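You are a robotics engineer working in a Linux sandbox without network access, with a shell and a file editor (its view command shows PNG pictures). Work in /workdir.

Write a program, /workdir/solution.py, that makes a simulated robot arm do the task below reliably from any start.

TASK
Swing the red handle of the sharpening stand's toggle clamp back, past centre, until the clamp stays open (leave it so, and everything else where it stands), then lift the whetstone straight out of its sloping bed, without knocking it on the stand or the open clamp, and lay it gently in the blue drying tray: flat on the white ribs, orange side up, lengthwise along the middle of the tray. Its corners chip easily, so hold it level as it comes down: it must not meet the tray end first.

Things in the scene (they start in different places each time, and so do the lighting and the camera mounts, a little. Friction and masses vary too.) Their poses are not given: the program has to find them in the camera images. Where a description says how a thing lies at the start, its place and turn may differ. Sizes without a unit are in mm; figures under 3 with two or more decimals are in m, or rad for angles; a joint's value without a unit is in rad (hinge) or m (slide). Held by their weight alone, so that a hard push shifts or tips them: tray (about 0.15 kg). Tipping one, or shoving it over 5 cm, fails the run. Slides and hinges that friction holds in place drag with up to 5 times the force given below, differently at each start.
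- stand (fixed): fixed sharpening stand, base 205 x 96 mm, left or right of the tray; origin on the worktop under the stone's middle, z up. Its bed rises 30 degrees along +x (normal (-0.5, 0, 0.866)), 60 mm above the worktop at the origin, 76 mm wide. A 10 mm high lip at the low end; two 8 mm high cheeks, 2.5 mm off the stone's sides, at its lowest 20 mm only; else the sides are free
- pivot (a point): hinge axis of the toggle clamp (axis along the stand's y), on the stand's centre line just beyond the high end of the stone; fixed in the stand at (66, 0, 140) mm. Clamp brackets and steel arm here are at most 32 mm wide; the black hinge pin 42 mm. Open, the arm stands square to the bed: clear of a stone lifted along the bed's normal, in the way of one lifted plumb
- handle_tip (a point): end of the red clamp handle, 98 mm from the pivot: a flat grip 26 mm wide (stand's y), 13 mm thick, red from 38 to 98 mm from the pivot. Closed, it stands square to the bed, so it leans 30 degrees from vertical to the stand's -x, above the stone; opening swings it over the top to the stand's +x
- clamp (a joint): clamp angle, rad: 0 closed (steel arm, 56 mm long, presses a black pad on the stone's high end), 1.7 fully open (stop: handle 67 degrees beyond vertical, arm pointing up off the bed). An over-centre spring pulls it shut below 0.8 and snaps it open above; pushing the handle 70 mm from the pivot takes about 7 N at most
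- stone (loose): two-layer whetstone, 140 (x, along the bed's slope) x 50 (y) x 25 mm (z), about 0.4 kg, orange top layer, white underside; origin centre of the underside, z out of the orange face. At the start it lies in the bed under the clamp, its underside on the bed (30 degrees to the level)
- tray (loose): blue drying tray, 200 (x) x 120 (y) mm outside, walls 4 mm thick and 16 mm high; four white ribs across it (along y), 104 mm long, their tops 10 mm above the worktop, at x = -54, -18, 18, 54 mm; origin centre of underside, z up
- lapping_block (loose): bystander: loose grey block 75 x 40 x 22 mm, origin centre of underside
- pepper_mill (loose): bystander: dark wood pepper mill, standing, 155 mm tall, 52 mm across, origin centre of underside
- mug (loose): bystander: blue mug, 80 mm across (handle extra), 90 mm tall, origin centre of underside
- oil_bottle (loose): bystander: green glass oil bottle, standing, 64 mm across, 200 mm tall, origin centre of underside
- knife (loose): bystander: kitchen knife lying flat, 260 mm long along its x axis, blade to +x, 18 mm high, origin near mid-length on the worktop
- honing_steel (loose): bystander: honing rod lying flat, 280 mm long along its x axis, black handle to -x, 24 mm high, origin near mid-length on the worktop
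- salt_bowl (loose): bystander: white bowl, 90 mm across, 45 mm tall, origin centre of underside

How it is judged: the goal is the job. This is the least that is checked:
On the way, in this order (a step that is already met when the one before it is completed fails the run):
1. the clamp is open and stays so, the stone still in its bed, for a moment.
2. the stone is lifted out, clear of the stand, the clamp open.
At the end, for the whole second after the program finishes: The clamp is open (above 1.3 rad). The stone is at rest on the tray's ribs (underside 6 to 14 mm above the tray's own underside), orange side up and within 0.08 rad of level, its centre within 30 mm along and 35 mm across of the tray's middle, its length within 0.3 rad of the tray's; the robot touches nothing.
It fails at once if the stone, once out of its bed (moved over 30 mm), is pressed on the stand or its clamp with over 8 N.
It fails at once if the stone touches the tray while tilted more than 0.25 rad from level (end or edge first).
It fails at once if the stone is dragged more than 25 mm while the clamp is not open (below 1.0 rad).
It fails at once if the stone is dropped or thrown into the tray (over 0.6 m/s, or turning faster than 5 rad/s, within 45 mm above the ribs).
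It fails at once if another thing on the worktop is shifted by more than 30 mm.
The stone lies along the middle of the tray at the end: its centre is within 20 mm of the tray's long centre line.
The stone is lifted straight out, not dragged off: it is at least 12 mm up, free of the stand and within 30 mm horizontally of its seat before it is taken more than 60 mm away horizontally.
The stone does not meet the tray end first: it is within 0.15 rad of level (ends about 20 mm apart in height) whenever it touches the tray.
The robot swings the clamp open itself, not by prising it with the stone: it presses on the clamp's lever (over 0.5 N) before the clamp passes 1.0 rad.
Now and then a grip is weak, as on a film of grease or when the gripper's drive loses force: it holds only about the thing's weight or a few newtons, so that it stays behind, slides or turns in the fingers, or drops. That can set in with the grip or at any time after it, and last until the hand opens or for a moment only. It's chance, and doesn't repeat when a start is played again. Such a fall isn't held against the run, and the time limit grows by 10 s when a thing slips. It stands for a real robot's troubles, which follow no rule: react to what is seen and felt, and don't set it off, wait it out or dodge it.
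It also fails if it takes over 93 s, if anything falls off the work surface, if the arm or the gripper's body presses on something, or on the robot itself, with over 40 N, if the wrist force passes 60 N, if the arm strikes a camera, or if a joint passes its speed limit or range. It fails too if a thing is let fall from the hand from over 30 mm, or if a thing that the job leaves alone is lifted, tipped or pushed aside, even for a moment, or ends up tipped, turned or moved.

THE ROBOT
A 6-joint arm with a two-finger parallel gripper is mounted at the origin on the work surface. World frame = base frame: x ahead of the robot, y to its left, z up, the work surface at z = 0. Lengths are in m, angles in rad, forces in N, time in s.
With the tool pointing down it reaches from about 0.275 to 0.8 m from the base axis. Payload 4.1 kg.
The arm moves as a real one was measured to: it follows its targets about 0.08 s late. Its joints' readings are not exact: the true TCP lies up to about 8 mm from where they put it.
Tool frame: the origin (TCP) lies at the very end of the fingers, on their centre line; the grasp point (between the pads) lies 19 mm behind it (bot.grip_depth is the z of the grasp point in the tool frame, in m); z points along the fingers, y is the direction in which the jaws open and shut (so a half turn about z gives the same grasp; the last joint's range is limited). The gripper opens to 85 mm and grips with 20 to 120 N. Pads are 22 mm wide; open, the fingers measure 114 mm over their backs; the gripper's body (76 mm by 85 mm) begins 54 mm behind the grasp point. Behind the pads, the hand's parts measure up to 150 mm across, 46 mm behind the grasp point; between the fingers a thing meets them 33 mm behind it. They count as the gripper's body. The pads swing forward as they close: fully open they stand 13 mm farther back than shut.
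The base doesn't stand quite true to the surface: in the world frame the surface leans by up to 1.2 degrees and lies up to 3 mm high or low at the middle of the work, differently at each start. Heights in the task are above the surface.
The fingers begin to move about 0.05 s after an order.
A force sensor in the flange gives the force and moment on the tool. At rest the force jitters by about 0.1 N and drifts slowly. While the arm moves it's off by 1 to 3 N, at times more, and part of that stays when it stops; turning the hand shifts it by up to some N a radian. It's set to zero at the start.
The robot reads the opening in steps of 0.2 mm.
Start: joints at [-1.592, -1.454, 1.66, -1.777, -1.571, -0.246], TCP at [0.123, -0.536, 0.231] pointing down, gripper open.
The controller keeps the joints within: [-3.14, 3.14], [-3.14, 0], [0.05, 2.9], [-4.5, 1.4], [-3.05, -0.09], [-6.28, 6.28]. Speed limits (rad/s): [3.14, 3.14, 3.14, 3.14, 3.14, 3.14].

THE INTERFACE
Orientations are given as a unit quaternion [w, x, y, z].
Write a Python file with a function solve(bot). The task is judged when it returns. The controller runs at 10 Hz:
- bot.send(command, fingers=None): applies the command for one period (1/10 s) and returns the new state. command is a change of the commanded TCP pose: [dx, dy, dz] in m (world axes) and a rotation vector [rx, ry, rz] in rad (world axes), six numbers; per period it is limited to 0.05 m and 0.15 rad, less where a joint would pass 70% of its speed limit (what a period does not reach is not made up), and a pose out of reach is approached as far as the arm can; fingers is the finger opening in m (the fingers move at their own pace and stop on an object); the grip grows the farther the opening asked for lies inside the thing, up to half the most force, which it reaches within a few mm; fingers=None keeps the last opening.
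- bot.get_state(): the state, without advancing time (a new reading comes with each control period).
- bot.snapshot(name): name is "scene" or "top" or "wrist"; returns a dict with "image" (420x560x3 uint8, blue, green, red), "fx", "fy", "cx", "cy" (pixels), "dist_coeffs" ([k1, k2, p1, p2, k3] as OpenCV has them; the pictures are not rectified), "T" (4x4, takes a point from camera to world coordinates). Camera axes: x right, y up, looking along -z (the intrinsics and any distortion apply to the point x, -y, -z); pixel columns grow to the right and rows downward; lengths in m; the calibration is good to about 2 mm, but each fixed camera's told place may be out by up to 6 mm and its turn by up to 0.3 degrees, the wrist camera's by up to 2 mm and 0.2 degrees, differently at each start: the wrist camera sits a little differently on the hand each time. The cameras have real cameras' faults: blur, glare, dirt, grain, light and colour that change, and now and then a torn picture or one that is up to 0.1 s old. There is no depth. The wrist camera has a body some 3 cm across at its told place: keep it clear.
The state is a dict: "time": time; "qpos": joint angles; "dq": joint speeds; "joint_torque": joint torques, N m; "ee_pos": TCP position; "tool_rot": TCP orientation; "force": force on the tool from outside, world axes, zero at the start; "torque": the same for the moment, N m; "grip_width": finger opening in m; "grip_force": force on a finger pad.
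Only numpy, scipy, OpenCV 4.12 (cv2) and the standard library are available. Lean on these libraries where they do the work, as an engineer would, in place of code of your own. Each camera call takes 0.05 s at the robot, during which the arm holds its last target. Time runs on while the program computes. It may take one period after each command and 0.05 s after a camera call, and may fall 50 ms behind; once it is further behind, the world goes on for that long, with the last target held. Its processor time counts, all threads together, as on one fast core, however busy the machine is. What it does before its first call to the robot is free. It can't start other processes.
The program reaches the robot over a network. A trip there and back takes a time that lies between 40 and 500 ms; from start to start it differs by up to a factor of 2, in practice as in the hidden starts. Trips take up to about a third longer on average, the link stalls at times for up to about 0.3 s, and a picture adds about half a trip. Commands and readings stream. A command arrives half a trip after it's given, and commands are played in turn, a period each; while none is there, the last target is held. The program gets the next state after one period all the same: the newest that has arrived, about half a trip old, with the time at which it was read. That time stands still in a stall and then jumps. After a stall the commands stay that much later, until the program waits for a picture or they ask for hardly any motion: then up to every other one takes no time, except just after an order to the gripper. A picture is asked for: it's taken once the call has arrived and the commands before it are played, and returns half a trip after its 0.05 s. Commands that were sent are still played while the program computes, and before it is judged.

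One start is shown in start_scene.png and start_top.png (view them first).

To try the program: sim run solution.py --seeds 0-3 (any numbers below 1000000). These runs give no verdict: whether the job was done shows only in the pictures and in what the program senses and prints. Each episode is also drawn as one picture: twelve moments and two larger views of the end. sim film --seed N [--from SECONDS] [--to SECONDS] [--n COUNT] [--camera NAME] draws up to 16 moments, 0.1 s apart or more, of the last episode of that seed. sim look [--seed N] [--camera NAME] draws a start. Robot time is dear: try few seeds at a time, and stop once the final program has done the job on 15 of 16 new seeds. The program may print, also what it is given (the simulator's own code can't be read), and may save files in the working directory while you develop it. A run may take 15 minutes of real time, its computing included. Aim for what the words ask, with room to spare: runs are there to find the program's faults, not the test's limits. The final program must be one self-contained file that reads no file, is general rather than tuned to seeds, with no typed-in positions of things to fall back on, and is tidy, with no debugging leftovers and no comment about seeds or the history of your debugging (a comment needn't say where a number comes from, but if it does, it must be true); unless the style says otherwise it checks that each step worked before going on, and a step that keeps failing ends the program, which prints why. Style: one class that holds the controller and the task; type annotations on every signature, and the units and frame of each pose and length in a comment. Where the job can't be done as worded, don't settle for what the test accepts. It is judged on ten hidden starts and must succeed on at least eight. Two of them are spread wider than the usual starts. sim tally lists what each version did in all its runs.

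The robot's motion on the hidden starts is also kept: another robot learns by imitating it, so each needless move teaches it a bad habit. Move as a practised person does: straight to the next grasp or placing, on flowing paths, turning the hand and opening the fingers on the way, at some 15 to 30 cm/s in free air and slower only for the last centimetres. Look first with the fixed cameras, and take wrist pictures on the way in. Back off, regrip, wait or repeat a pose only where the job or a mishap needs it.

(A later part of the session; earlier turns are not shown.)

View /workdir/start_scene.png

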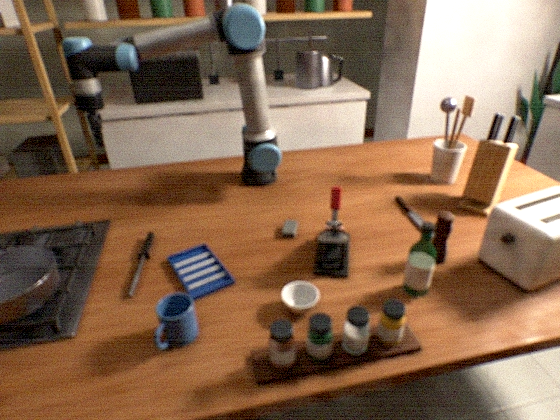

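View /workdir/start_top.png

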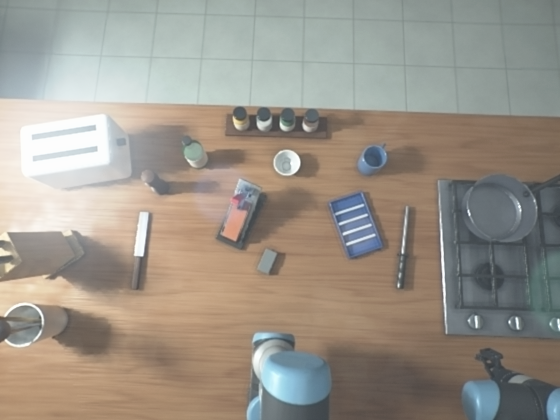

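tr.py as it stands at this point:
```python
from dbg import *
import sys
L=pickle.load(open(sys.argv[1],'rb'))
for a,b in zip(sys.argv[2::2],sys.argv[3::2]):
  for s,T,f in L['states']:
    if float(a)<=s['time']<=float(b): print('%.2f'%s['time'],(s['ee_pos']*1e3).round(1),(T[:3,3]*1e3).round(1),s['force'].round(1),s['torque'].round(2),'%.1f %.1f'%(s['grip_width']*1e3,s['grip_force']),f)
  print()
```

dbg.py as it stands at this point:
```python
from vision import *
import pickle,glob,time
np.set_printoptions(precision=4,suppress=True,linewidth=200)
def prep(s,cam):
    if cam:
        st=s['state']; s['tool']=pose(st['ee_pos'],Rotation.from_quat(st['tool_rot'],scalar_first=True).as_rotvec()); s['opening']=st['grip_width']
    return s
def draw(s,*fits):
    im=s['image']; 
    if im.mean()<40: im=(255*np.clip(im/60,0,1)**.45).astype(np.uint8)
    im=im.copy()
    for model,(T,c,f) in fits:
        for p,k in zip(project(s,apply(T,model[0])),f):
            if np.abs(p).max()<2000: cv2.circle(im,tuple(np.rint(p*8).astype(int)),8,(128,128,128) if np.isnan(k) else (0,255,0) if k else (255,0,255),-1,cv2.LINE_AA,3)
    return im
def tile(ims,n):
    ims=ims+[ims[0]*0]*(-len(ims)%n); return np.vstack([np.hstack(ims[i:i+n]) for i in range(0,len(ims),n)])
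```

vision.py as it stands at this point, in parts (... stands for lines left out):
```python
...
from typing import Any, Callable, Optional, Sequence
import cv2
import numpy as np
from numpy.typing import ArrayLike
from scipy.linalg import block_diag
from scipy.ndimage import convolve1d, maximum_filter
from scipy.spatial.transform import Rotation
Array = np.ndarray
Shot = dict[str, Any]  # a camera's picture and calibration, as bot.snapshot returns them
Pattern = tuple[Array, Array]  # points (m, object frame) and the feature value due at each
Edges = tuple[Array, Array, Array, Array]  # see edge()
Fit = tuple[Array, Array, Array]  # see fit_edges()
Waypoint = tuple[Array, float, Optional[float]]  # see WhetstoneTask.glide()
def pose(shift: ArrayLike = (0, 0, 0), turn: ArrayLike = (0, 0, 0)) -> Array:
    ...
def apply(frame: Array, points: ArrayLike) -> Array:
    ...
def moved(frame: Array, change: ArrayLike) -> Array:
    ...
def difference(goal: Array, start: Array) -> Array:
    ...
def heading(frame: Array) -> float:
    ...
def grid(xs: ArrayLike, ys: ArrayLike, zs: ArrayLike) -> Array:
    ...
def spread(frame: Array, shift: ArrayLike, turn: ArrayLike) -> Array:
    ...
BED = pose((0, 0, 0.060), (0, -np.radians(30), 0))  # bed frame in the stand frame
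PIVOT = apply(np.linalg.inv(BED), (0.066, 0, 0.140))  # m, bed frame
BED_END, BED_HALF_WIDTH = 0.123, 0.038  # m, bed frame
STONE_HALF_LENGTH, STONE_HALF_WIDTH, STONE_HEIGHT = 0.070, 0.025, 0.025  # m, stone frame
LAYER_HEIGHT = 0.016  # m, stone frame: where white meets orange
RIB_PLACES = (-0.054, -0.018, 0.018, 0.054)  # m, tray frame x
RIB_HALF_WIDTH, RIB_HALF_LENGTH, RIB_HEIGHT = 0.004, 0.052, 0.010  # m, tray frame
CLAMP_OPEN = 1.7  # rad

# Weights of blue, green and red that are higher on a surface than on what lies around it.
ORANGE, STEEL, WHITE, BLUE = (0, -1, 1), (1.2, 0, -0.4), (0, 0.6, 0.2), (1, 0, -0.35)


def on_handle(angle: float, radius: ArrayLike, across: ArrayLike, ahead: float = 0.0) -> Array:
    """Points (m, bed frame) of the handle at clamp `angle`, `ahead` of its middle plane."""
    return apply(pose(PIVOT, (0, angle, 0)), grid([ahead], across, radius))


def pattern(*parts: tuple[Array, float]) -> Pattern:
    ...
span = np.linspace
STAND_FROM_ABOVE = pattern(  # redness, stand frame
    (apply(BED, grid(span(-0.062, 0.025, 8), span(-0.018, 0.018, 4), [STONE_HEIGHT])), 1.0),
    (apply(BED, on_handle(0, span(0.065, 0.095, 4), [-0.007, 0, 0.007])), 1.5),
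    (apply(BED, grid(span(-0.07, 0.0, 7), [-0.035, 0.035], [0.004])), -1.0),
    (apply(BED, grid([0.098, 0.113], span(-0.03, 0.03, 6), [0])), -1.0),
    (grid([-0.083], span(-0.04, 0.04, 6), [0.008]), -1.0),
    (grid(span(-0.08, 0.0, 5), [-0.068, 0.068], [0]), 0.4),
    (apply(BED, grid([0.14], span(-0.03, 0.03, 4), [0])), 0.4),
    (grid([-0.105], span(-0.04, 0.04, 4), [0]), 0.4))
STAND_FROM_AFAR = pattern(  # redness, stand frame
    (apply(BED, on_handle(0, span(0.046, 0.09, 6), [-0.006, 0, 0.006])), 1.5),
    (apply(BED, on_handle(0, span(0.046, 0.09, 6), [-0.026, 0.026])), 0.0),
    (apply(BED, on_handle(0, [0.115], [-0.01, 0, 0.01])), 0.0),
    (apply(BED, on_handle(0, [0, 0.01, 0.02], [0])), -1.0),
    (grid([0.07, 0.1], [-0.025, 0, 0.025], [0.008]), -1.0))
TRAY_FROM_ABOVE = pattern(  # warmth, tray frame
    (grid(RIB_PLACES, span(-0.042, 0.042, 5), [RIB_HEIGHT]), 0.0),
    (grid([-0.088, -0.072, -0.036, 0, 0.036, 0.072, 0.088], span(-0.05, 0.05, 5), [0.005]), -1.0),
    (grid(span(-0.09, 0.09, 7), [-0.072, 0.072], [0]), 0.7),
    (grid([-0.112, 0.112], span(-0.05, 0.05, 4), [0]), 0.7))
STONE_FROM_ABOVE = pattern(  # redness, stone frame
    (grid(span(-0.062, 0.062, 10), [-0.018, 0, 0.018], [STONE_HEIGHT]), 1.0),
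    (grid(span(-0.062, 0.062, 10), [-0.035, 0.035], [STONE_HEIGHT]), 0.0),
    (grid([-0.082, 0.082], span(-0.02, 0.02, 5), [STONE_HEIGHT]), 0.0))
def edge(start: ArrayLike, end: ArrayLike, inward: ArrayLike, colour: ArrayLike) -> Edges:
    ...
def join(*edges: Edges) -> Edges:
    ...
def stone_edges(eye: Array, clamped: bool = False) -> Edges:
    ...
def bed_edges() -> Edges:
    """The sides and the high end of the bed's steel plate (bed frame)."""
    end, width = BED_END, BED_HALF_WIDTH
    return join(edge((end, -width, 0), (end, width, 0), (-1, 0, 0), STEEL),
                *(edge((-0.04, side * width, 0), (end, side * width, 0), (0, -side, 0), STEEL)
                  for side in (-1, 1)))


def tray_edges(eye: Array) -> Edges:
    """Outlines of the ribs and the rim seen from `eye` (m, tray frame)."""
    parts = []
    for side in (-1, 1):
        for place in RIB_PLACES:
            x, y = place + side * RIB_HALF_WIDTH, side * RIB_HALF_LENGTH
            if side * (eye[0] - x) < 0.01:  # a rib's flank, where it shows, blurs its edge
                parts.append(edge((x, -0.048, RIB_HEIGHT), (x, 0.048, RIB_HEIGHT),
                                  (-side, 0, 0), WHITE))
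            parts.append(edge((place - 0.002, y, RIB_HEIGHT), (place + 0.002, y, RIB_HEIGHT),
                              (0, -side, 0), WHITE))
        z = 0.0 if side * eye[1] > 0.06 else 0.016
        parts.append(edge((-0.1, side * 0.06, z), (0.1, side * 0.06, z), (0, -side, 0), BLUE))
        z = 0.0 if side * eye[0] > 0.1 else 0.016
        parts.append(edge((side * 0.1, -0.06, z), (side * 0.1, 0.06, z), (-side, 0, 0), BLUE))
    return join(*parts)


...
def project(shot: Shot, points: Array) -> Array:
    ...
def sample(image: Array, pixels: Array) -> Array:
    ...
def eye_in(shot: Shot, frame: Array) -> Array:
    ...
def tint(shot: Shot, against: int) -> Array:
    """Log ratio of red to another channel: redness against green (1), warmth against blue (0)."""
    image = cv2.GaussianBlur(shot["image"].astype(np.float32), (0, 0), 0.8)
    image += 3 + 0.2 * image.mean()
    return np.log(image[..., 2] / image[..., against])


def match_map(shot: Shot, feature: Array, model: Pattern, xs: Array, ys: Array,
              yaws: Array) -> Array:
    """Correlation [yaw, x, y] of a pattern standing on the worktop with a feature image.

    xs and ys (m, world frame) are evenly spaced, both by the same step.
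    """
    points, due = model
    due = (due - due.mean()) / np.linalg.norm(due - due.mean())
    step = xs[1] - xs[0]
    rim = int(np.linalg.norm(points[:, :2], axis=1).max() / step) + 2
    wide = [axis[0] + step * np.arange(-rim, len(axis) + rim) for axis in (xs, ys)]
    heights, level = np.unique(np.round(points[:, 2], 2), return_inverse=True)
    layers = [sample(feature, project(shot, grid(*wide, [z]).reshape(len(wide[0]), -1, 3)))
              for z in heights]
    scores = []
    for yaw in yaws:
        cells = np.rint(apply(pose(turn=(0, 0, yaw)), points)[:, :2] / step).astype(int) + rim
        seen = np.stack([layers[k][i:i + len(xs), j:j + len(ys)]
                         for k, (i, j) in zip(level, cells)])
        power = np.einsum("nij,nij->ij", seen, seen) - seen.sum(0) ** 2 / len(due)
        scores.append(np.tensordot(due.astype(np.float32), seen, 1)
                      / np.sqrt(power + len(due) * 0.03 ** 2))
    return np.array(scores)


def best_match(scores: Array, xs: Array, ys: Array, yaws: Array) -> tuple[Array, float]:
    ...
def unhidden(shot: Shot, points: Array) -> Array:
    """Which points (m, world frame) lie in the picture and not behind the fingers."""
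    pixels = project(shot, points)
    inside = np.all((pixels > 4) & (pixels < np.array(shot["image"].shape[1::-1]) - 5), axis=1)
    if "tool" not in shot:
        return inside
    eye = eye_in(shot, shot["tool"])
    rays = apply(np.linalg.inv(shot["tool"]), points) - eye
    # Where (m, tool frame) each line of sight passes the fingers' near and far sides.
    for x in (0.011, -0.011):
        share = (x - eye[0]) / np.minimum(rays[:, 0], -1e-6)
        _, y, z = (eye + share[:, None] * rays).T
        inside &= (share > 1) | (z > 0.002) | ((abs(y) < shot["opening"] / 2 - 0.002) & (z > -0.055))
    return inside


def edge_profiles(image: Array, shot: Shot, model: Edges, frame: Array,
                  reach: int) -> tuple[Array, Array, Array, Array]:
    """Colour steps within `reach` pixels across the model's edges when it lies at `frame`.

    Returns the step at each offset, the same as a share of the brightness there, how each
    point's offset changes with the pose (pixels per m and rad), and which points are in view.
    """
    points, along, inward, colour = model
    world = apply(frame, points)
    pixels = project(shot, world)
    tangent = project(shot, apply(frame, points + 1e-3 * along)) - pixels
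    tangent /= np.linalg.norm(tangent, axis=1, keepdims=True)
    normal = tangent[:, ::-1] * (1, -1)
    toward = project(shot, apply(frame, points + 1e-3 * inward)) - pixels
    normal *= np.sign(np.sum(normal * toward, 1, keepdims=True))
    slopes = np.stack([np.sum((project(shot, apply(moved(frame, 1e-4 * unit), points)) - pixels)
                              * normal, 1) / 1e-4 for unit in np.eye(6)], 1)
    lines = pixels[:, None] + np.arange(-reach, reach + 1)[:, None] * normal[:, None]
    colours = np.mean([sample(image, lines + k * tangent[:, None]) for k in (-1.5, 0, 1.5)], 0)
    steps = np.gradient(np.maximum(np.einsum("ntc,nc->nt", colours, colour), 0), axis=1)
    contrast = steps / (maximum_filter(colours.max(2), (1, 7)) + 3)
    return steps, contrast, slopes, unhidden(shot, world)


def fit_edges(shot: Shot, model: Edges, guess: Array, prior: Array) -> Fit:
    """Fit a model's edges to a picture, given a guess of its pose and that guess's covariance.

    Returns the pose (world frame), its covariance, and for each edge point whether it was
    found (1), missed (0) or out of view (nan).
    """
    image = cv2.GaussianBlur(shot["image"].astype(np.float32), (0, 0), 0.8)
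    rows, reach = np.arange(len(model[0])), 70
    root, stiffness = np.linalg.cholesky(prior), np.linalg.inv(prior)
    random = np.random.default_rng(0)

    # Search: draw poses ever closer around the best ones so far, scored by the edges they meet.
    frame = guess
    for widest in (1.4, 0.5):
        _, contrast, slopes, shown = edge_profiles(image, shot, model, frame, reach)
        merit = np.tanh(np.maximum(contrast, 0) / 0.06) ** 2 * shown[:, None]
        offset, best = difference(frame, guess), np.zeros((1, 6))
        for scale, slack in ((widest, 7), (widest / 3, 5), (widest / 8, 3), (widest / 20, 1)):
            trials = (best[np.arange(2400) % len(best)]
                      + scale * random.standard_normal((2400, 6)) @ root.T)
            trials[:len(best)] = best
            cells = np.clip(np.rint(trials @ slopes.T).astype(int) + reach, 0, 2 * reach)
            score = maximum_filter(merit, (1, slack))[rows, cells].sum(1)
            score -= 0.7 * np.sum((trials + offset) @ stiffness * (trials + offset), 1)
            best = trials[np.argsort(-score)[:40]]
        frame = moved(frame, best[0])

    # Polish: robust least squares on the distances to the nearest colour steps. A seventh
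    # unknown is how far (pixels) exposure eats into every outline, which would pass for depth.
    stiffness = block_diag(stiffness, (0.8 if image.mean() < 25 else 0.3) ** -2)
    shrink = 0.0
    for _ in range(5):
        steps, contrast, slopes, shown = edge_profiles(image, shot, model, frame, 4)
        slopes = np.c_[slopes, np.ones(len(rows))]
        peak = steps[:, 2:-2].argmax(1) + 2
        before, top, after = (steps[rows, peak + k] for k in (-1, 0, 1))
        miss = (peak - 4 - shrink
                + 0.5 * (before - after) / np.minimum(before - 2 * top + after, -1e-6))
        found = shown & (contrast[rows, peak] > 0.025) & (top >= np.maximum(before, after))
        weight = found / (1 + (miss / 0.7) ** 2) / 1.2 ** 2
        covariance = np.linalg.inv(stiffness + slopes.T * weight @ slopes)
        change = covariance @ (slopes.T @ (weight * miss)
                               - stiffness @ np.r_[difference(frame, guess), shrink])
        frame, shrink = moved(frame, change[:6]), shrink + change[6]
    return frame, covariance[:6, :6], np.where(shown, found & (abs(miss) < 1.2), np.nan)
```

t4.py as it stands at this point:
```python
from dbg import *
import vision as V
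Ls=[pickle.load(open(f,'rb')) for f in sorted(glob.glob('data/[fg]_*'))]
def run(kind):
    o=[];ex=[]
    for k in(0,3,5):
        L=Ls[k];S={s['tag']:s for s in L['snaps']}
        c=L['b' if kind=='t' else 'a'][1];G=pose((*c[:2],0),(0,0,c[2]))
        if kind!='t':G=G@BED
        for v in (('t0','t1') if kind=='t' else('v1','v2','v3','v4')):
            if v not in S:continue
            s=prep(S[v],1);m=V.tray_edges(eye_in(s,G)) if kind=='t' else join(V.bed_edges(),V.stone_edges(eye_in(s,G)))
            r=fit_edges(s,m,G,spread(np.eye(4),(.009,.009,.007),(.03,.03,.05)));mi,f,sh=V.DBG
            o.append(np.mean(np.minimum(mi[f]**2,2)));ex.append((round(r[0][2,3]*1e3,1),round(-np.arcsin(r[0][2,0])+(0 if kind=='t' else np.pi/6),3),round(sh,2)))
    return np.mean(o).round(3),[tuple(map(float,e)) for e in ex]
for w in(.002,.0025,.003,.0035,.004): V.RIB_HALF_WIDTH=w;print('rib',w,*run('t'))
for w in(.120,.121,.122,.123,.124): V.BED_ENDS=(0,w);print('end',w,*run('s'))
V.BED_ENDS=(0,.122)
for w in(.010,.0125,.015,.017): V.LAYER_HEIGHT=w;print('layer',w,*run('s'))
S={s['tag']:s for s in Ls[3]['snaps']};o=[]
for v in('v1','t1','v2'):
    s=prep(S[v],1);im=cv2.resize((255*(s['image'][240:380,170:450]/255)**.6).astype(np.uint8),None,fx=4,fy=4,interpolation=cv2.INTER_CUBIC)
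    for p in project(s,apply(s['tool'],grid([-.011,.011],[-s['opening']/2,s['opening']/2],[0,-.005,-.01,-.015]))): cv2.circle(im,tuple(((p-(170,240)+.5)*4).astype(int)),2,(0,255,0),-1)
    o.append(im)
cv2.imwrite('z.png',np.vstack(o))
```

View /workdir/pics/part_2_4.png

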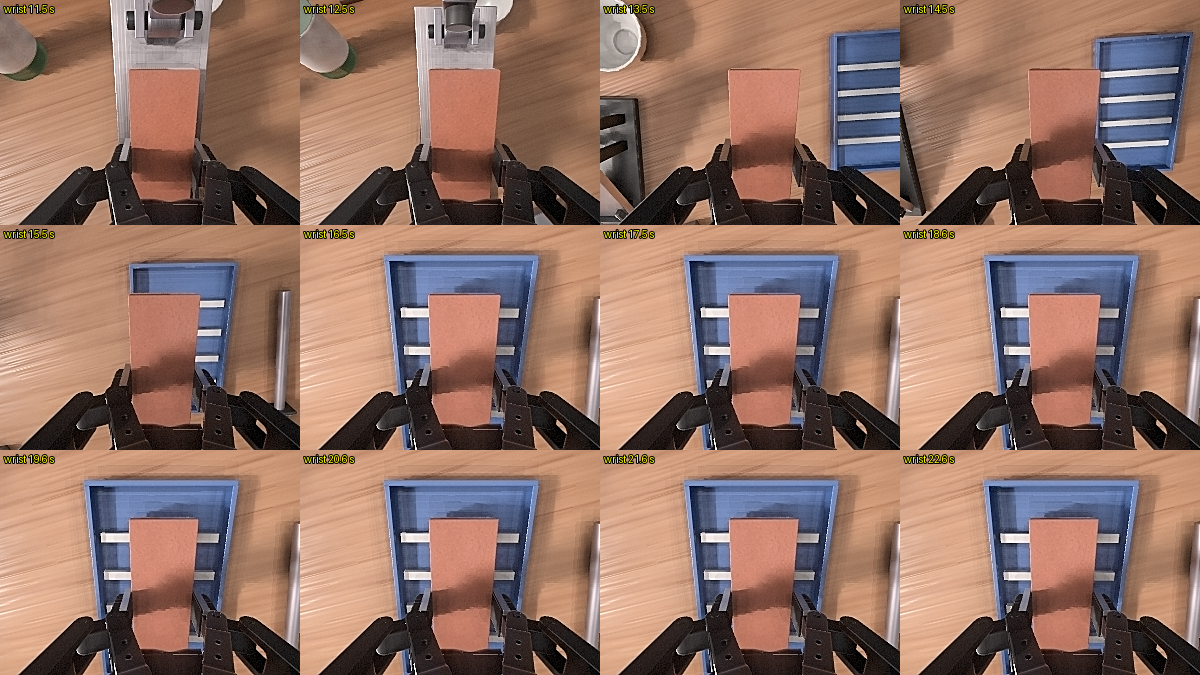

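```bash
cd /workdir; for t in 14 16.5 22.4; do sim film --seed 4 --from $t --to $t --n 1 --camera wrist; done; python3 -c "
import cv2,numpy as np,glob,os
f=sorted(glob.glob('pics/part_*_4.png'),key=os.path.getmtime)[-3:]
for n in f:
    im=cv2.imread(n).astype(float);h,w=im.shape[:2];print(n,im.shape)
    for r in (.33,.5,.6):
        row=im[int(h*r),:,2]-im[int(h*r),:,1];print(np.round(row[int(w*.41):int(w*.46)]),np.round(row[int(w*.63):int(w*.68)]))
cv2.imwrite('z.png',np.hstack([cv2.imread(n) for n in f]))"
```

View /workdir/z.png

```text
picture: /workdir/pics/part_3_4.png
picture: /workdir/pics/part_4_4.png
picture: /workdir/pics/part_5_4.png
pics/part_3_4.png (450, 1200, 3)
[ 5.  5.  4.  4.  3.  3.  3.  3.  3.  2.  3.  3.  2.  1.  1.  1.  1.  0.
  0. -1. -1. -1. -2. -2. -1. -2. -2. -2. -2. -2. -2. -2. -3. -3. -4. -5.
 -5. -5. -5. -6. -6. -5. -5. -5. -6. -6. -6. -7. -7. -7. -8. -8. -8. -9.
 -8. -9. -9. -9. -9. -9. -9.] [0. 0. 0. 0. 0. 0. 0. 0. 0. 0. 0. 0. 0. 0. 0. 0. 0. 0. 0. 0. 0. 0. 0. 0.
 0. 0. 0. 0. 0. 0. 0. 0. 0. 0. 0. 0. 0. 0. 0. 0. 0. 0. 0. 0. 0. 0. 0. 0.
 0. 0. 0. 0. 0. 0. 0. 0. 0. 0. 0. 0.]
[-17. -18. -18. -17. -17. -17. -17. -17. -17. -16. -17. -17. -16. -17.
 -16. -16. -15. -15. -15. -16. -15. -15. -15. -16. -16. -15. -15. -15.
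 -15. -15. -15. -15. -15. -15. -14. -14. -14. -14. -14. -15. -14. -14.
 -14. -15. -15. -15. -15. -14. -14. -14. -14. -13. -12. -11. -12. -11.
 -10. -11. -11. -11. -11.] [0. 0. 0. 0. 0. 0. 0. 0. 0. 0. 0. 0. 0. 0. 0. 0. 0. 0. 0. 0. 0. 0. 0. 0.
 0. 0. 0. 0. 0. 0. 0. 0. 0. 0. 0. 0. 0. 0. 0. 0. 0. 0. 0. 0. 0. 0. 0. 0.
 0. 0. 0. 0. 0. 0. 0. 0. 0. 0. 0. 0.]
[-22. -22. -22. -22. -22. -22. -23. -22. -22. -21. -22. -21. -22. -22.
 -22. -22. -22. -22. -22. -21. -22. -22. -22. -21. -22. -22. -22. -22.
 -22. -22. -21. -21. -22. -22. -21. -21. -21. -21. -22. -23. -23. -23.
 -23. -23. -22. -22. -22. -22. -23. -24. -24. -24. -25. -24. -25. -25.
 -24. -24. -22. -21. -20.] [0. 0. 0. 0. 0. 0. 0. 0. 0. 0. 0. 0. 0. 0. 0. 0. 0. 0. 0. 0. 0. 0. 0. 0.
 0. 0. 0. 0. 0. 0. 0. 0. 0. 0. 0. 0. 0. 0. 0. 0. 0. 0. 0. 0. 0. 0. 0. 0.
 0. 0. 0. 0. 0. 0. 0. 0. 0. 0. 0. 0.]
pics/part_4_4.png (450, 1200, 3)
[42. 43. 43. 43. 42. 43. 43. 44. 44. 44. 44. 45. 45. 45. 46. 46. 46. 47.
 47. 48. 48. 48. 49. 49. 49. 49. 50. 49. 50. 50. 50. 50. 50. 50. 50. 51.
 51. 51. 51. 51. 51. 51. 51. 51. 52. 51. 51. 51. 52. 51. 51. 51. 51. 52.
 51. 51. 51. 51. 51. 51. 51.] [0. 0. 0. 0. 0. 0. 0. 0. 0. 0. 0. 0. 0. 0. 0. 0. 0. 0. 0. 0. 0. 0. 0. 0.
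 0. 0. 0. 0. 0. 0. 0. 0. 0. 0. 0. 0. 0. 0. 0. 0. 0. 0. 0. 0. 0. 0. 0. 0.
 0. 0. 0. 0. 0. 0. 0. 0. 0. 0. 0. 0.]
[41. 41. 42. 42. 42. 42. 42. 42. 42. 42. 42. 42. 42. 42. 42. 42. 43. 43.
 42. 42. 42. 41. 42. 42. 42. 42. 42. 42. 42. 42. 42. 42. 43. 42. 43. 42.
 43. 43. 43. 43. 43. 43. 42. 43. 43. 43. 43. 43. 43. 42. 43. 43. 43. 42.
 43. 43. 43. 42. 43. 43. 42.] [0. 0. 0. 0. 0. 0. 0. 0. 0. 0. 0. 0. 0. 0. 0. 0. 0. 0. 0. 0. 0. 0. 0. 0.
 0. 0. 0. 0. 0. 0. 0. 0. 0. 0. 0. 0. 0. 0. 0. 0. 0. 0. 0. 0. 0. 0. 0. 0.
 0. 0. 0. 0. 0. 0. 0. 0. 0. 0. 0. 0.]
[45. 46. 46. 46. 47. 47. 47. 47. 48. 48. 48. 48. 48. 49. 49. 49. 49. 49.
 50. 50. 50. 50. 50. 50. 50. 51. 51. 51. 51. 50. 50. 50. 51. 51. 51. 50.
 51. 51. 51. 51. 51. 52. 52. 51. 52. 52. 52. 52. 52. 52. 52. 53. 53. 53.
 53. 53. 53. 53. 53. 52. 52.] [0. 0. 0. 0. 0. 0. 0. 0. 0. 0. 0. 0. 0. 0. 0. 0. 0. 0. 0. 0. 0. 0. 0. 0.
 0. 0. 0. 0. 0. 0. 0. 0. 0. 0. 0. 0. 0. 0. 0. 0. 0. 0. 0. 0. 0. 0. 0. 0.
 0. 0. 0. 0. 0. 0. 0. 0. 0. 0. 0. 0.]
pics/part_5_4.png (450, 1200, 3)
[41. 42. 42. 42. 43. 43. 44. 44. 44. 45. 45. 47. 47. 49. 48. 50. 50. 50.
 51. 51. 52. 52. 52. 52. 52. 53. 53. 53. 53. 53. 52. 52. 53. 52. 53. 52.
 52. 52. 52. 52. 52. 52. 52. 52. 52. 52. 52. 51. 51. 52. 51. 51. 52. 51.
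 51. 51. 51. 51. 51. 51. 51.] [0. 0. 0. 0. 0. 0. 0. 0. 0. 0. 0. 0. 0. 0. 0. 0. 0. 0. 0. 0. 0. 0. 0. 0.
 0. 0. 0. 0. 0. 0. 0. 0. 0. 0. 0. 0. 0. 0. 0. 0. 0. 0. 0. 0. 0. 0. 0. 0.
 0. 0. 0. 0. 0. 0. 0. 0. 0. 0. 0. 0.]
[41. 41. 42. 42. 42. 42. 42. 42. 41. 42. 41. 42. 41. 42. 42. 42. 42. 42.
 42. 42. 42. 41. 42. 41. 41. 42. 42. 41. 42. 42. 42. 42. 42. 42. 43. 42.
 42. 43. 43. 43. 43. 43. 43. 43. 43. 42. 42. 43. 43. 43. 43. 43. 43. 43.
 42. 43. 43. 43. 43. 43. 42.] [0. 0. 0. 0. 0. 0. 0. 0. 0. 0. 0. 0. 0. 0. 0. 0. 0. 0. 0. 0. 0. 0. 0. 0.
 0. 0. 0. 0. 0. 0. 0. 0. 0. 0. 0. 0. 0. 0. 0. 0. 0. 0. 0. 0. 0. 0. 0. 0.
 0. 0. 0. 0. 0. 0. 0. 0. 0. 0. 0. 0.]
[48. 47. 48. 48. 48. 48. 48. 48. 49. 50. 49. 50. 49. 50. 50. 50. 50. 50.
 50. 49. 50. 50. 50. 50. 50. 50. 50. 51. 51. 50. 50. 51. 50. 50. 51. 51.
 50. 50. 50. 51. 50. 50. 51. 50. 50. 51. 51. 51. 51. 51. 51. 51. 52. 52.
 52. 52. 53. 52. 53. 52. 53.] [0. 0. 0. 0. 0. 0. 0. 0. 0. 0. 0. 0. 0. 0. 0. 0. 0. 0. 0. 0. 0. 0. 0. 0.
 0. 0. 0. 0. 0. 0. 0. 0. 0. 0. 0. 0. 0. 0. 0. 0. 0. 0. 0. 0. 0. 0. 0. 0.
 0. 0. 0. 0. 0. 0. 0. 0. 0. 0. 0. 0.]
```

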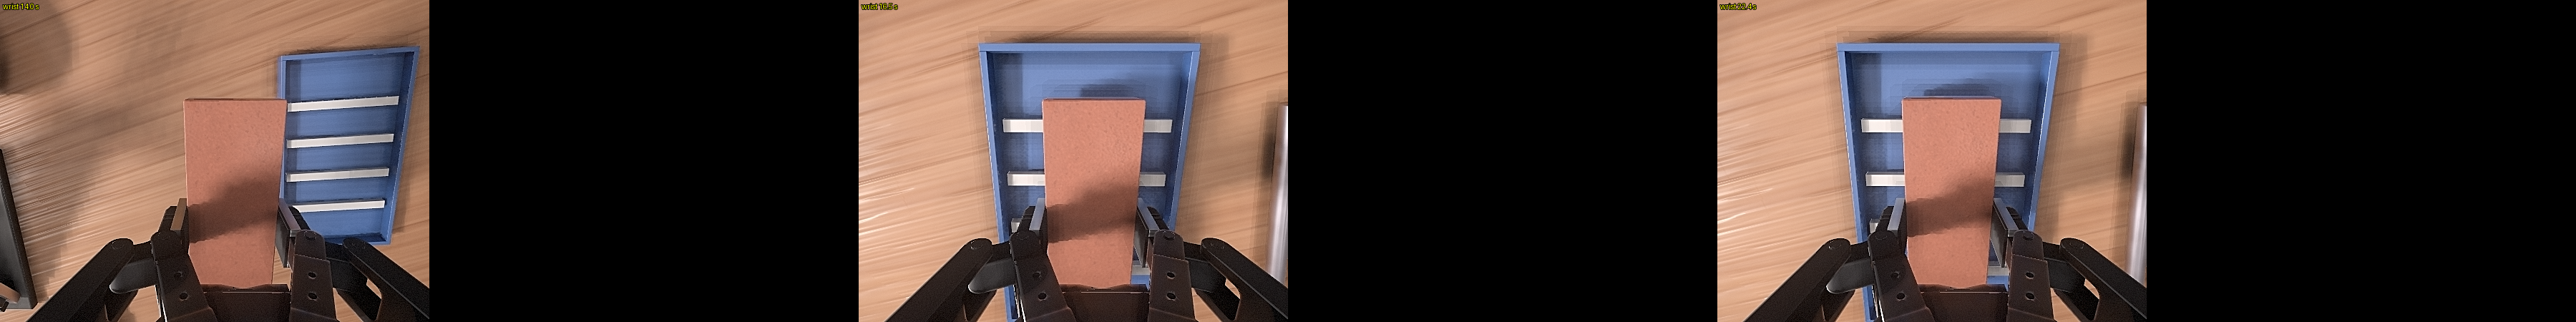

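```bash
cd /workdir; python3 tr.py data/r_215894883.pkl 17 22.6 | cut -c1-6,28-30,48-120; for t in 18 19 20 21; do sim film --seed 4 --from $t --to $t --n 1 --camera wrist; done; python3 -c "
import cv2,numpy as np,glob,os
f=sorted(glob.glob('pics/part_*_4.png'),key=os.path.getmtime)[-7:]
for n in f:
    im=cv2.imread(n).astype(float);row=(im[150:160,:,2]-im[150:160,:,1]).mean(0)[230:420];print(n,np.clip(row/50,0,1)[(row>5)].sum().round(1))"
```

```text
17.03 ] [1.1] [ 2.3 -1.4 -4.1] [-0.08 -0.09  0.03] 48.6 62.6 0.04562
17.11 ] [1.1] [ 2.2 -1.4 -4.1] [-0.08 -0.08  0.02] 48.6 62.6 0.04562
17.21 ] [1.1] [ 2.2 -1.2 -4.4] [-0.09 -0.08  0.03] 48.6 62.6 0.04562
17.31 ] [1.1] [ 2.2 -1.4 -4.3] [-0.08 -0.08  0.02] 48.6 62.6 0.04562
17.43 ] [1.1] [ 2.1 -1.2 -4.3] [-0.09 -0.09  0.01] 48.6 62.6 0.04562
17.53 ] [1.1] [ 2.3 -1.2 -4. ] [-0.08 -0.08  0.03] 48.6 62.6 0.04562
17.58 ] [1.1] [ 2.3 -1.1 -4.2] [-0.08 -0.09  0.02] 48.6 62.6 0.04662
17.72 ] [1.1] [ 2.2 -1.2 -4. ] [-0.08 -0.09  0.03] 48.6 62.6 0.04662
17.82 ] [1.1] [ 2.3 -1.1 -4. ] [-0.08 -0.09  0.02] 48.6 62.6 0.04662
17.93 ] [1.1] [ 2.3 -1.3 -4. ] [-0.08 -0.09  0.02] 48.6 62.6 0.04662
18.02 ] [1.1] [ 2.4 -1.  -4.3] [-0.07 -0.08  0.02] 48.6 62.6 0.04662
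18.12 ] [1.1] [ 2.3 -1.3 -4.3] [-0.09 -0.09  0.02] 48.6 62.6 0.04662
18.19 ] [1.1] [ 2.3 -1.1 -4.2] [-0.09 -0.09  0.03] 48.6 62.6 0.04662
18.31 ] [1.1] [ 2.4 -1.2 -4.3] [-0.08 -0.08  0.03] 48.6 62.6 0.04662
18.41 ] [1.1] [ 2.3 -1.3 -4. ] [-0.08 -0.09  0.02] 48.6 62.6 0.04762
18.52 ] [1.1] [ 2.1 -1.6 -4.3] [-0.09 -0.1   0.02] 48.6 62.6 0.04762
18.62 ] [1.1] [ 2.4 -1.3 -4.4] [-0.08 -0.09  0.02] 48.6 62.6 0.04762
18.72 ] [1.1] [ 2.3 -1.1 -4.1] [-0.09 -0.09  0.02] 48.6 62.6 0.04762
18.83 ] [1.1] [ 2.3 -1.3 -3.9] [-0.08 -0.09  0.03] 48.6 62.6 0.04762
18.93 ] [1.1] [ 2.2 -1.2 -4.1] [-0.08 -0.08  0.02] 48.6 62.6 0.04762
19.02 ] [1.1] [ 2.2 -1.  -4.2] [-0.08 -0.08  0.02] 48.6 62.6 0.04762
19.11 ] [1.1] [ 2.3 -1.3 -4.3] [-0.09 -0.08  0.02] 48.6 62.6 0.04762
19.23 ] [1.1] [ 2.  -2.  -3.8] [-0.21 -0.03  0.03] 48.6 62.0 0.04812
19.33 ] [1.1] [ 2.4 -1.5 -4.1] [-0.08 -0.09  0.03] 48.6 55.8 0.04812
19.43 ] [1.1] [ 2.7 -1.3 -4.3] [-0.08 -0.08  0.03] 48.6 53.6 0.04812
19.50 ] [1.1] [ 2.4 -1.2 -4.1] [-0.09 -0.08  0.02] 48.6 53.6 0.04812
19.61 ] [1.1] [ 2.5 -1.3 -4.2] [-0.08 -0.09  0.03] 48.6 53.6 0.04812
19.71 ] [1.1] [ 2.4 -1.  -4.1] [-0.08 -0.08  0.03] 48.6 53.6 0.04812
19.78 ] [1.1] [ 2.3 -1.1 -4.1] [-0.08 -0.09  0.02] 48.6 53.6 0.04812
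19.89 ] [1.1] [ 2.2 -1.  -4. ] [-0.08 -0.09  0.02] 48.6 53.6 0.04812
19.99 ] [1.1] [ 2.4 -1.3 -4. ] [-0.07 -0.09  0.03] 48.6 53.6 0.048620000000000003
20.09 ] [1.1] [ 2.2 -1.3 -4.2] [-0.07 -0.09  0.02] 48.6 53.6 0.048620000000000003
20.22 ] [1.1] [ 2.4 -1.1 -4.2] [-0.08 -0.09  0.03] 48.6 53.6 0.048620000000000003
20.32 ] [1.1] [ 2.3 -1.2 -4.2] [-0.08 -0.09  0.02] 48.6 53.6 0.048620000000000003
20.43 ] [1.1] [ 2.6 -1.2 -4.2] [-0.08 -0.09  0.02] 48.8 49.2 0.048620000000000003
20.52 ] [1.1] [ 2.6 -1.1 -4.4] [-0.08 -0.08  0.02] 48.8 47.2 0.048620000000000003
20.62 ] [1.1] [ 2.5 -1.1 -4.2] [-0.08 -0.09  0.02] 48.8 47.2 0.048620000000000003
20.73 ] [1.1] [ 2.4 -1.1 -4.2] [-0.07 -0.09  0.02] 48.8 47.2 0.048620000000000003
20.82 ] [1.1] [ 2.4 -1.  -4.4] [-0.07 -0.09  0.02] 48.8 47.2 0.048920000000000005
20.92 ] [1.1] [ 2.4 -1.2 -4.2] [-0.08 -0.09  0.02] 48.8 47.2 0.048920000000000005
21.02 ] [1.1] [ 2.6 -1.2 -4.3] [-0.07 -0.08  0.02] 48.8 47.2 0.048920000000000005
21.12 ] [1.1] [ 2.3 -1.1 -4.1] [-0.08 -0.09  0.02] 48.8 47.2 0.048920000000000005
21.23 ] [1.1] [ 2.6 -1.2 -4. ] [-0.08 -0.08  0.02] 49.1 40.2 0.048920000000000005
21.32 ] [1.1] [ 2.5 -1.4 -4.1] [-0.08 -0.09  0.02] 49.1 36.9 0.048920000000000005
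21.43 ] [1.1] [ 2.2 -1.3 -4.1] [-0.07 -0.09  0.02] 49.1 36.9 0.048920000000000005
21.52 ] [1.1] [ 2.4 -1.2 -4.1] [-0.08 -0.09  0.02] 49.1 36.9 0.048920000000000005
21.61 ] [0.9] [ 2.2 -1.1 -4.1] [-0.08 -0.09  0.02] 49.1 36.9 None
21.70 ] [0.7] [ 2.2 -1.2 -4.1] [-0.08 -0.08  0.02] 49.1 36.9 None
21.82 ] [0.5] [ 2.5 -1.2 -4.2] [-0.08 -0.08  0.01] 49.1 36.9 None
21.93 ] [0.3] [ 2.3 -1.  -4.1] [-0.07 -0.09  0.04] 49.1 36.9 None
22.02 ] [0.1] [ 2.2 -0.9 -3.9] [-0.08 -0.09  0.02] 49.1 36.9 None
22.12 ] [9.9] [ 2.4 -1.  -4.2] [-0.08 -0.08  0.02] 49.1 36.9 None
22.23 ] [9.7] [ 2.6 -0.9 -4. ] [-0.08 -0.09  0.02] 49.1 36.9 None
22.31 ] [9.5] [ 2.6 -0.7 -4.3] [-0.08 -0.08  0.01] 49.1 36.9 None
22.39 ] [9.3] [ 2.7 -0.9 -3.6] [-0.06 -0.08  0.03] 49.1 37.0 None
22.53 ] [9.1] [ 2.3 -0.1 -1.2] [ 0.01  0.09 -0.  ] 49.1 37.3 None

picture: /workdir/pics/part_6_4.png
picture: /workdir/pics/part_7_4.png
picture: /workdir/pics/part_8_4.png
picture: /workdir/pics/part_9_4.png
pics/part_3_4.png 167.9
pics/part_4_4.png 144.2
pics/part_5_4.png 138.3
pics/part_6_4.png 144.2
pics/part_7_4.png 144.2
pics/part_8_4.png 138.3
pics/part_9_4.png 138.4
```

```bash
cd /workdir; python3 - <<'E'
s=open('vision.py').read()
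def rep(a,b):
    global s
    assert a in s,a
    s=s.replace(a,b)
a=s.index("# Weights of blue");b=s.index("def on_handle")
s=s[:a]+"ORANGE, RED, WHITE, STEEL, BLUE = range(5)  # kinds of surface: the rows of palette()\n\n\n"+s[b:]
a=s.index("def edge(");b=s.index("def tray_edges")
s=s[:a]+'''def edge(start: ArrayLike, end: ArrayLike, inward: ArrayLike, kind: int) -> Edges:
    """Points (m, object frame) on a straight edge, each with the edge's direction, the
    direction toward the surface it bounds, and the kind of that surface."""
    along = np.subtract(end, start)
    count = max(2, round(np.linalg.norm(along) / 0.004))
    points = start + np.outer((np.arange(count) + 0.5) / count, along)
    return (points, np.tile(along / np.linalg.norm(along), (count, 1)),
            np.tile(inward, (count, 1)), np.full(count, kind))


def join(*edges: Edges) -> Edges:
    """Several edges as one set."""
    return tuple(np.concatenate(column) for column in zip(*edges))


def stone_sides(eye: Array) -> Edges:
    """The long sides of the orange layer's outline, seen from `eye` (m, stone frame)."""
    parts = []
    for side in (-1, 1):
        y = side * STONE_HALF_WIDTH
        z = LAYER_HEIGHT if side * eye[1] > STONE_HALF_WIDTH else STONE_HEIGHT
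        parts.append(edge((-STONE_HALF_LENGTH, y, z), (STONE_HALF_LENGTH, y, z),
                          (0, -side, 0), ORANGE))
    return join(*parts)


def stone_edges(eye: Array) -> Edges:
    """The whole outline of the orange layer, seen from `eye` (m, stone frame)."""
    parts = [stone_sides(eye)]
    for side in (-1, 1):
        x = side * STONE_HALF_LENGTH
        z = LAYER_HEIGHT if side * eye[0] > STONE_HALF_LENGTH else STONE_HEIGHT
        parts.append(edge((x, -STONE_HALF_WIDTH, z), (x, STONE_HALF_WIDTH, z),
                          (-side, 0, 0), ORANGE))
    return join(*parts)


def bed_edges() -> Edges:
    """The sides and the high end of the bed's steel plate (bed frame)."""
    end, width = BED_END, BED_HALF_WIDTH
    return join(edge((end, -width, 0), (end, width, 0), (-1, 0, 0), STEEL),
                *(edge((-0.04, side * width, 0), (end, side * width, 0), (0, -side, 0), STEEL)
                  for side in (-1, 1)))


def open_handle_edges() -> Edges:
    """The sides and the inner end of the red grip when the clamp is open (bed frame)."""
    return join(edge(*on_handle(CLAMP_OPEN, [0.038], [-0.009, 0.009], -0.003), (1, 0, 0), RED),
                *(edge(*on_handle(CLAMP_OPEN, [0.042, 0.094], [side * 0.013], -0.003),
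                       (0, -side, 0), RED) for side in (-1, 1)))


'''+s[b:]
rep('''            parts.append(edge((place - 0.002, y, RIB_HEIGHT), (place + 0.002, y, RIB_HEIGHT),
                              (0, -side, 0), WHITE))''','''            if side * (eye[1] - y) < 0.01:
                parts.append(edge((place - 0.002, y, RIB_HEIGHT), (place + 0.002, y, RIB_HEIGHT),
                                  (0, -side, 0), WHITE))''')
rep('''        z = 0.0 if side * eye[1] > 0.06 else 0.016
        parts.append(edge((-0.1, side * 0.06, z), (0.1, side * 0.06, z), (0, -side, 0), BLUE))
        z = 0.0 if side * eye[0] > 0.1 else 0.016
        parts.append(edge((side * 0.1, -0.06, z), (side * 0.1, 0.06, z), (-side, 0, 0), BLUE))
''','''        x, y, z = TRAY_CORNER
        if side * eye[1] < y + 0.01:
            parts.append(edge((-x, side * y, z), (x, side * y, z), (0, -side, 0), BLUE))
        if side * eye[0] < x + 0.01:
            parts.append(edge((side * x, -y, z), (side * x, y, z), (-side, 0, 0), BLUE))
''')
rep("CLAMP_OPEN = 1.7","TRAY_CORNER = (0.100, 0.060, 0.016)  # m, tray frame: outer corner of the rim\nCLAMP_OPEN = 1.7")
rep('''def match_map(''','''def is_dark(shot: Shot) -> bool:
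    """Whether the picture is so underexposed that much of it is clipped to black."""
    return bool(shot["image"].mean() < 25)


def palette(shot: Shot) -> Array:
    """For each kind of surface, weights of blue, green and red that set it off from the wood."""
    pixels = shot["image"][::8, ::8].reshape(-1, 3).astype(float)
    lit = pixels[pixels[:, 2] >= np.median(pixels[:, 2])]
    blue, green = np.median(lit[:, :2] / np.maximum(lit[:, 2:], 1), axis=0)
    return np.array([(0, -1, 1), (0.6, -1.6, 1), (0, 0.6, 0.2),
                     (0.8, 0.6, -0.8 * blue - 0.6 * green), (1, 0, -blue)])


def match_map(''')
rep("points, along, inward, colour = model","points, along, inward, kinds = model")
rep('''    steps = np.gradient(np.maximum(np.einsum("ntc,nc->nt", colours, colour), 0), axis=1)''','''    likeness = np.einsum("ntc,nc->nt", colours, palette(shot)[kinds])
    steps = np.gradient(np.maximum(likeness, 0), axis=1)''')
rep('''        inside &= (share > 1) | (z > 0.002) | ((abs(y) < shot["opening"] / 2 - 0.002) & (z > -0.055))
''','''        between = (abs(y) < shot["opening"] / 2 - 0.002) & (z > -0.075)
        inside &= (share > 1) | (z > -0.003) | between
''')
rep('''    stiffness = block_diag(stiffness, (0.8 if image.mean() < 25 else 0.3) ** -2)
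    shrink = 0.0
''','''    usual, doubt = (0.4, 0.5) if is_dark(shot) else (0.0, 0.25)
    stiffness, shrink = block_diag(stiffness, doubt ** -2), usual
''')
rep("difference(frame, guess), shrink])","difference(frame, guess), shrink - usual])")
s=s.rstrip()+'''


def convincing(found: Array) -> bool:
    """Whether a fit met enough of the edge points that were in view."""
    return bool(np.nansum(found) >= max(20, 0.55 * np.isfinite(found).sum()))


def deviation(covariance: Array, frame: Array) -> float:
    """Standard deviation (m) of a place along the z axis of `frame`."""
    return float(np.sqrt(frame[:3, 2] @ covariance[:3, :3] @ frame[:3, 2]))

'''
open('vision.py','w').write(s)
E
cat > t6.py <<'E'
from dbg import *
import vision as V
ims=[]
for f in sorted(glob.glob('data/[fg]_*'))+sorted(glob.glob('data/r_*')):
    L=pickle.load(open(f,'rb'))
    if 'a' in L:
        c=L['a'][1];G=pose((*c[:2],0),(0,0,c[2]))@BED;top=L['snaps'][0]
        G=fit_edges(top,join(bed_edges(),stone_edges(eye_in(top,G))),G,spread(np.eye(4),(.005,.005,.001),(.002,.002,.1)))[0]
        W=[s for s in L['snaps'] if s['tag'] in('v1','v2','v3')]
    else: G=L['fits'][0][4][0];W=[s for s in L['snaps'] if s['tag']=='wrist'][:2]
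    print(f,G[:3,3])
    for k,s in enumerate(W):
        prep(s,1);op='a' not in L and k==1
        m=join(bed_edges(),open_handle_edges(),stone_sides(eye_in(s,G))) if op else join(bed_edges(),stone_edges(eye_in(s,G)))
        r=fit_edges(s,m,G,spread(np.eye(4),(.009,.009,.005),(.012,.012,.035)));fs=[(m,r)]
        print('  ',op,is_dark(s),(r[0][:3,3]*1e3).round(1),'n %.1f'%(apply(np.linalg.inv(G),r[0][:3,3])[2]*1e3),round(heading(r[0]),3),np.nansum(r[2]),'sd %.1f'%(1e3*deviation(r[1],G)))
        if op:
            print('    handle',np.nanmean(r[2][m[3]==RED]))
            m=stone_edges(eye_in(s,G));r=fit_edges(s,m,r[0]@pose((-.002,0,0)),r[1]+spread(G,(.002,.001,.0003),(.001,.001,.01)));fs=[fs[0],(m,r)]
            print('    stone',(r[0][:3,3]*1e3).round(1),'n %.1f'%(apply(np.linalg.inv(G),r[0][:3,3])[2]*1e3),np.nansum(r[2]),'sd %.1f'%(1e3*deviation(r[1],G)))
        if is_dark(s) or op: ims.append(draw(s,*fs)[:,170:430])
cv2.imwrite('m.png',tile(ims,7))
E
python3 t6.py
```

View /workdir/m.png

```text
data/f_1799214847594.pkl [0.4833 0.1177 0.0601]
   False False [471.  111.5  54.7] n 0.2 -0.319 167.0 sd 1.2
   False False [470.8 111.2  55.9] n 1.3 -0.32 185.0 sd 1.0
   False False [471.4 112.1  54.5] n -0.0 -0.32 183.0 sd 0.5
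data/f_1799214852082.pkl [ 0.5422 -0.2678  0.0601]
   False True [ 542.8 -276.8   51.9] n -5.8 0.36 58.0 sd 2.6
   False True [ 541.8 -277.4   53.4] n -3.9 0.358 37.0 sd 2.9
   False True [ 543.2 -277.2   51.5] n -6.3 0.363 42.0 sd 2.0
data/g_453_1799215243691.pkl [ 0.4532 -0.2696  0.06  ]
   False True [ 452.1 -273.4   48.6] n -9.7 -0.179 86.0 sd 3.4
   False True [ 453.4 -273.5   51.6] n -7.6 -0.177 98.0 sd 2.1
   False True [ 453.3 -273.7   47.4] n -11.3 -0.176 99.0 sd 0.8
data/g_468_1799215272615.pkl [0.4669 0.1779 0.0601]
   False False [461.  176.2  53.4] n -2.7 0.24 159.0 sd 1.9
   False False [460.8 176.3  53.9] n -2.2 0.239 191.0 sd 0.9
   False False [460.9 176.8  54.3] n -1.9 0.239 171.0 sd 0.6
data/g_487_1799215240330.pkl [ 0.4841 -0.2331  0.0599]
   False True [ 479.6 -231.8   56.2] n -1.1 0.131 105.0 sd 2.8
   False True [ 481.8 -231.4   52.3] n -5.6 0.132 130.0 sd 1.2
   False True [ 481.3 -231.5   52.9] n -4.8 0.131 117.0 sd 0.7
data/g_521_1799215243167.pkl [ 0.5215 -0.1079  0.0601]
   False False [ 511.7 -114.1   53.4] n -1.6 -0.183 160.0 sd 1.9
   False False [ 510.9 -113.8   54.8] n 0.1 -0.184 191.0 sd 0.9
   False False [ 511.1 -113.3   54.9] n 0.0 -0.185 171.0 sd 0.6
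data/g_602_1799215246858.pkl [0.5959 0.1563 0.06  ]
   False True [586.6 145.3  54.4] n -2.2 -0.306 93.0 sd 2.7
   False True [587.  145.   53.2] n -3.5 -0.305 122.0 sd 1.1
   False True [587.1 145.7  53.7] n -3.0 -0.306 106.0 sd 0.7
data/r_215712651.pkl [0.5958 0.1566 0.06  ]
   False True [586.6 145.7  54.5] n -2.2 -0.306 100.0 sd 1.8
   True True [586.8 145.2  53.6] n -3.1 -0.307 104.0 sd 2.8
    handle 0.43333333333333335
    stone [584.6 145.8  51.3] n -3.9 94.0 sd 1.5
data/r_215725828.pkl [0.483  0.1179 0.0601]
   False False [470.5 112.1  55.9] n 1.3 -0.317 171.0 sd 1.4
   True False [470.3 112.1  56.5] n 2.0 -0.322 181.0 sd 1.2
    handle 0.75
    stone [468.5 112.7  53.5] n 0.4 83.0 sd 0.9
data/r_215887403.pkl [ 0.5405 -0.233   0.06  ]
   False False [ 535.4 -230.5   50.8] n -5.5 0.07 171.0 sd 1.4
   True False [ 535.4 -231.5   51.5] n -4.9 0.069 169.0 sd 1.4
    handle 0.6785714285714286
    stone [ 534.6 -231.5   50.1] n -5.7 94.0 sd 0.9
data/r_215894883.pkl [0.5799 0.0898 0.06  ]
   False False [580.6  86.1  54.1] n -6.1 -0.314 187.0 sd 1.0
   True False [580.   85.8  56.8] n -3.5 -0.314 189.0 sd 1.2
    handle 1.0
    stone [579.1  86.1  55.2] n -4.3 87.0 sd 0.9
```

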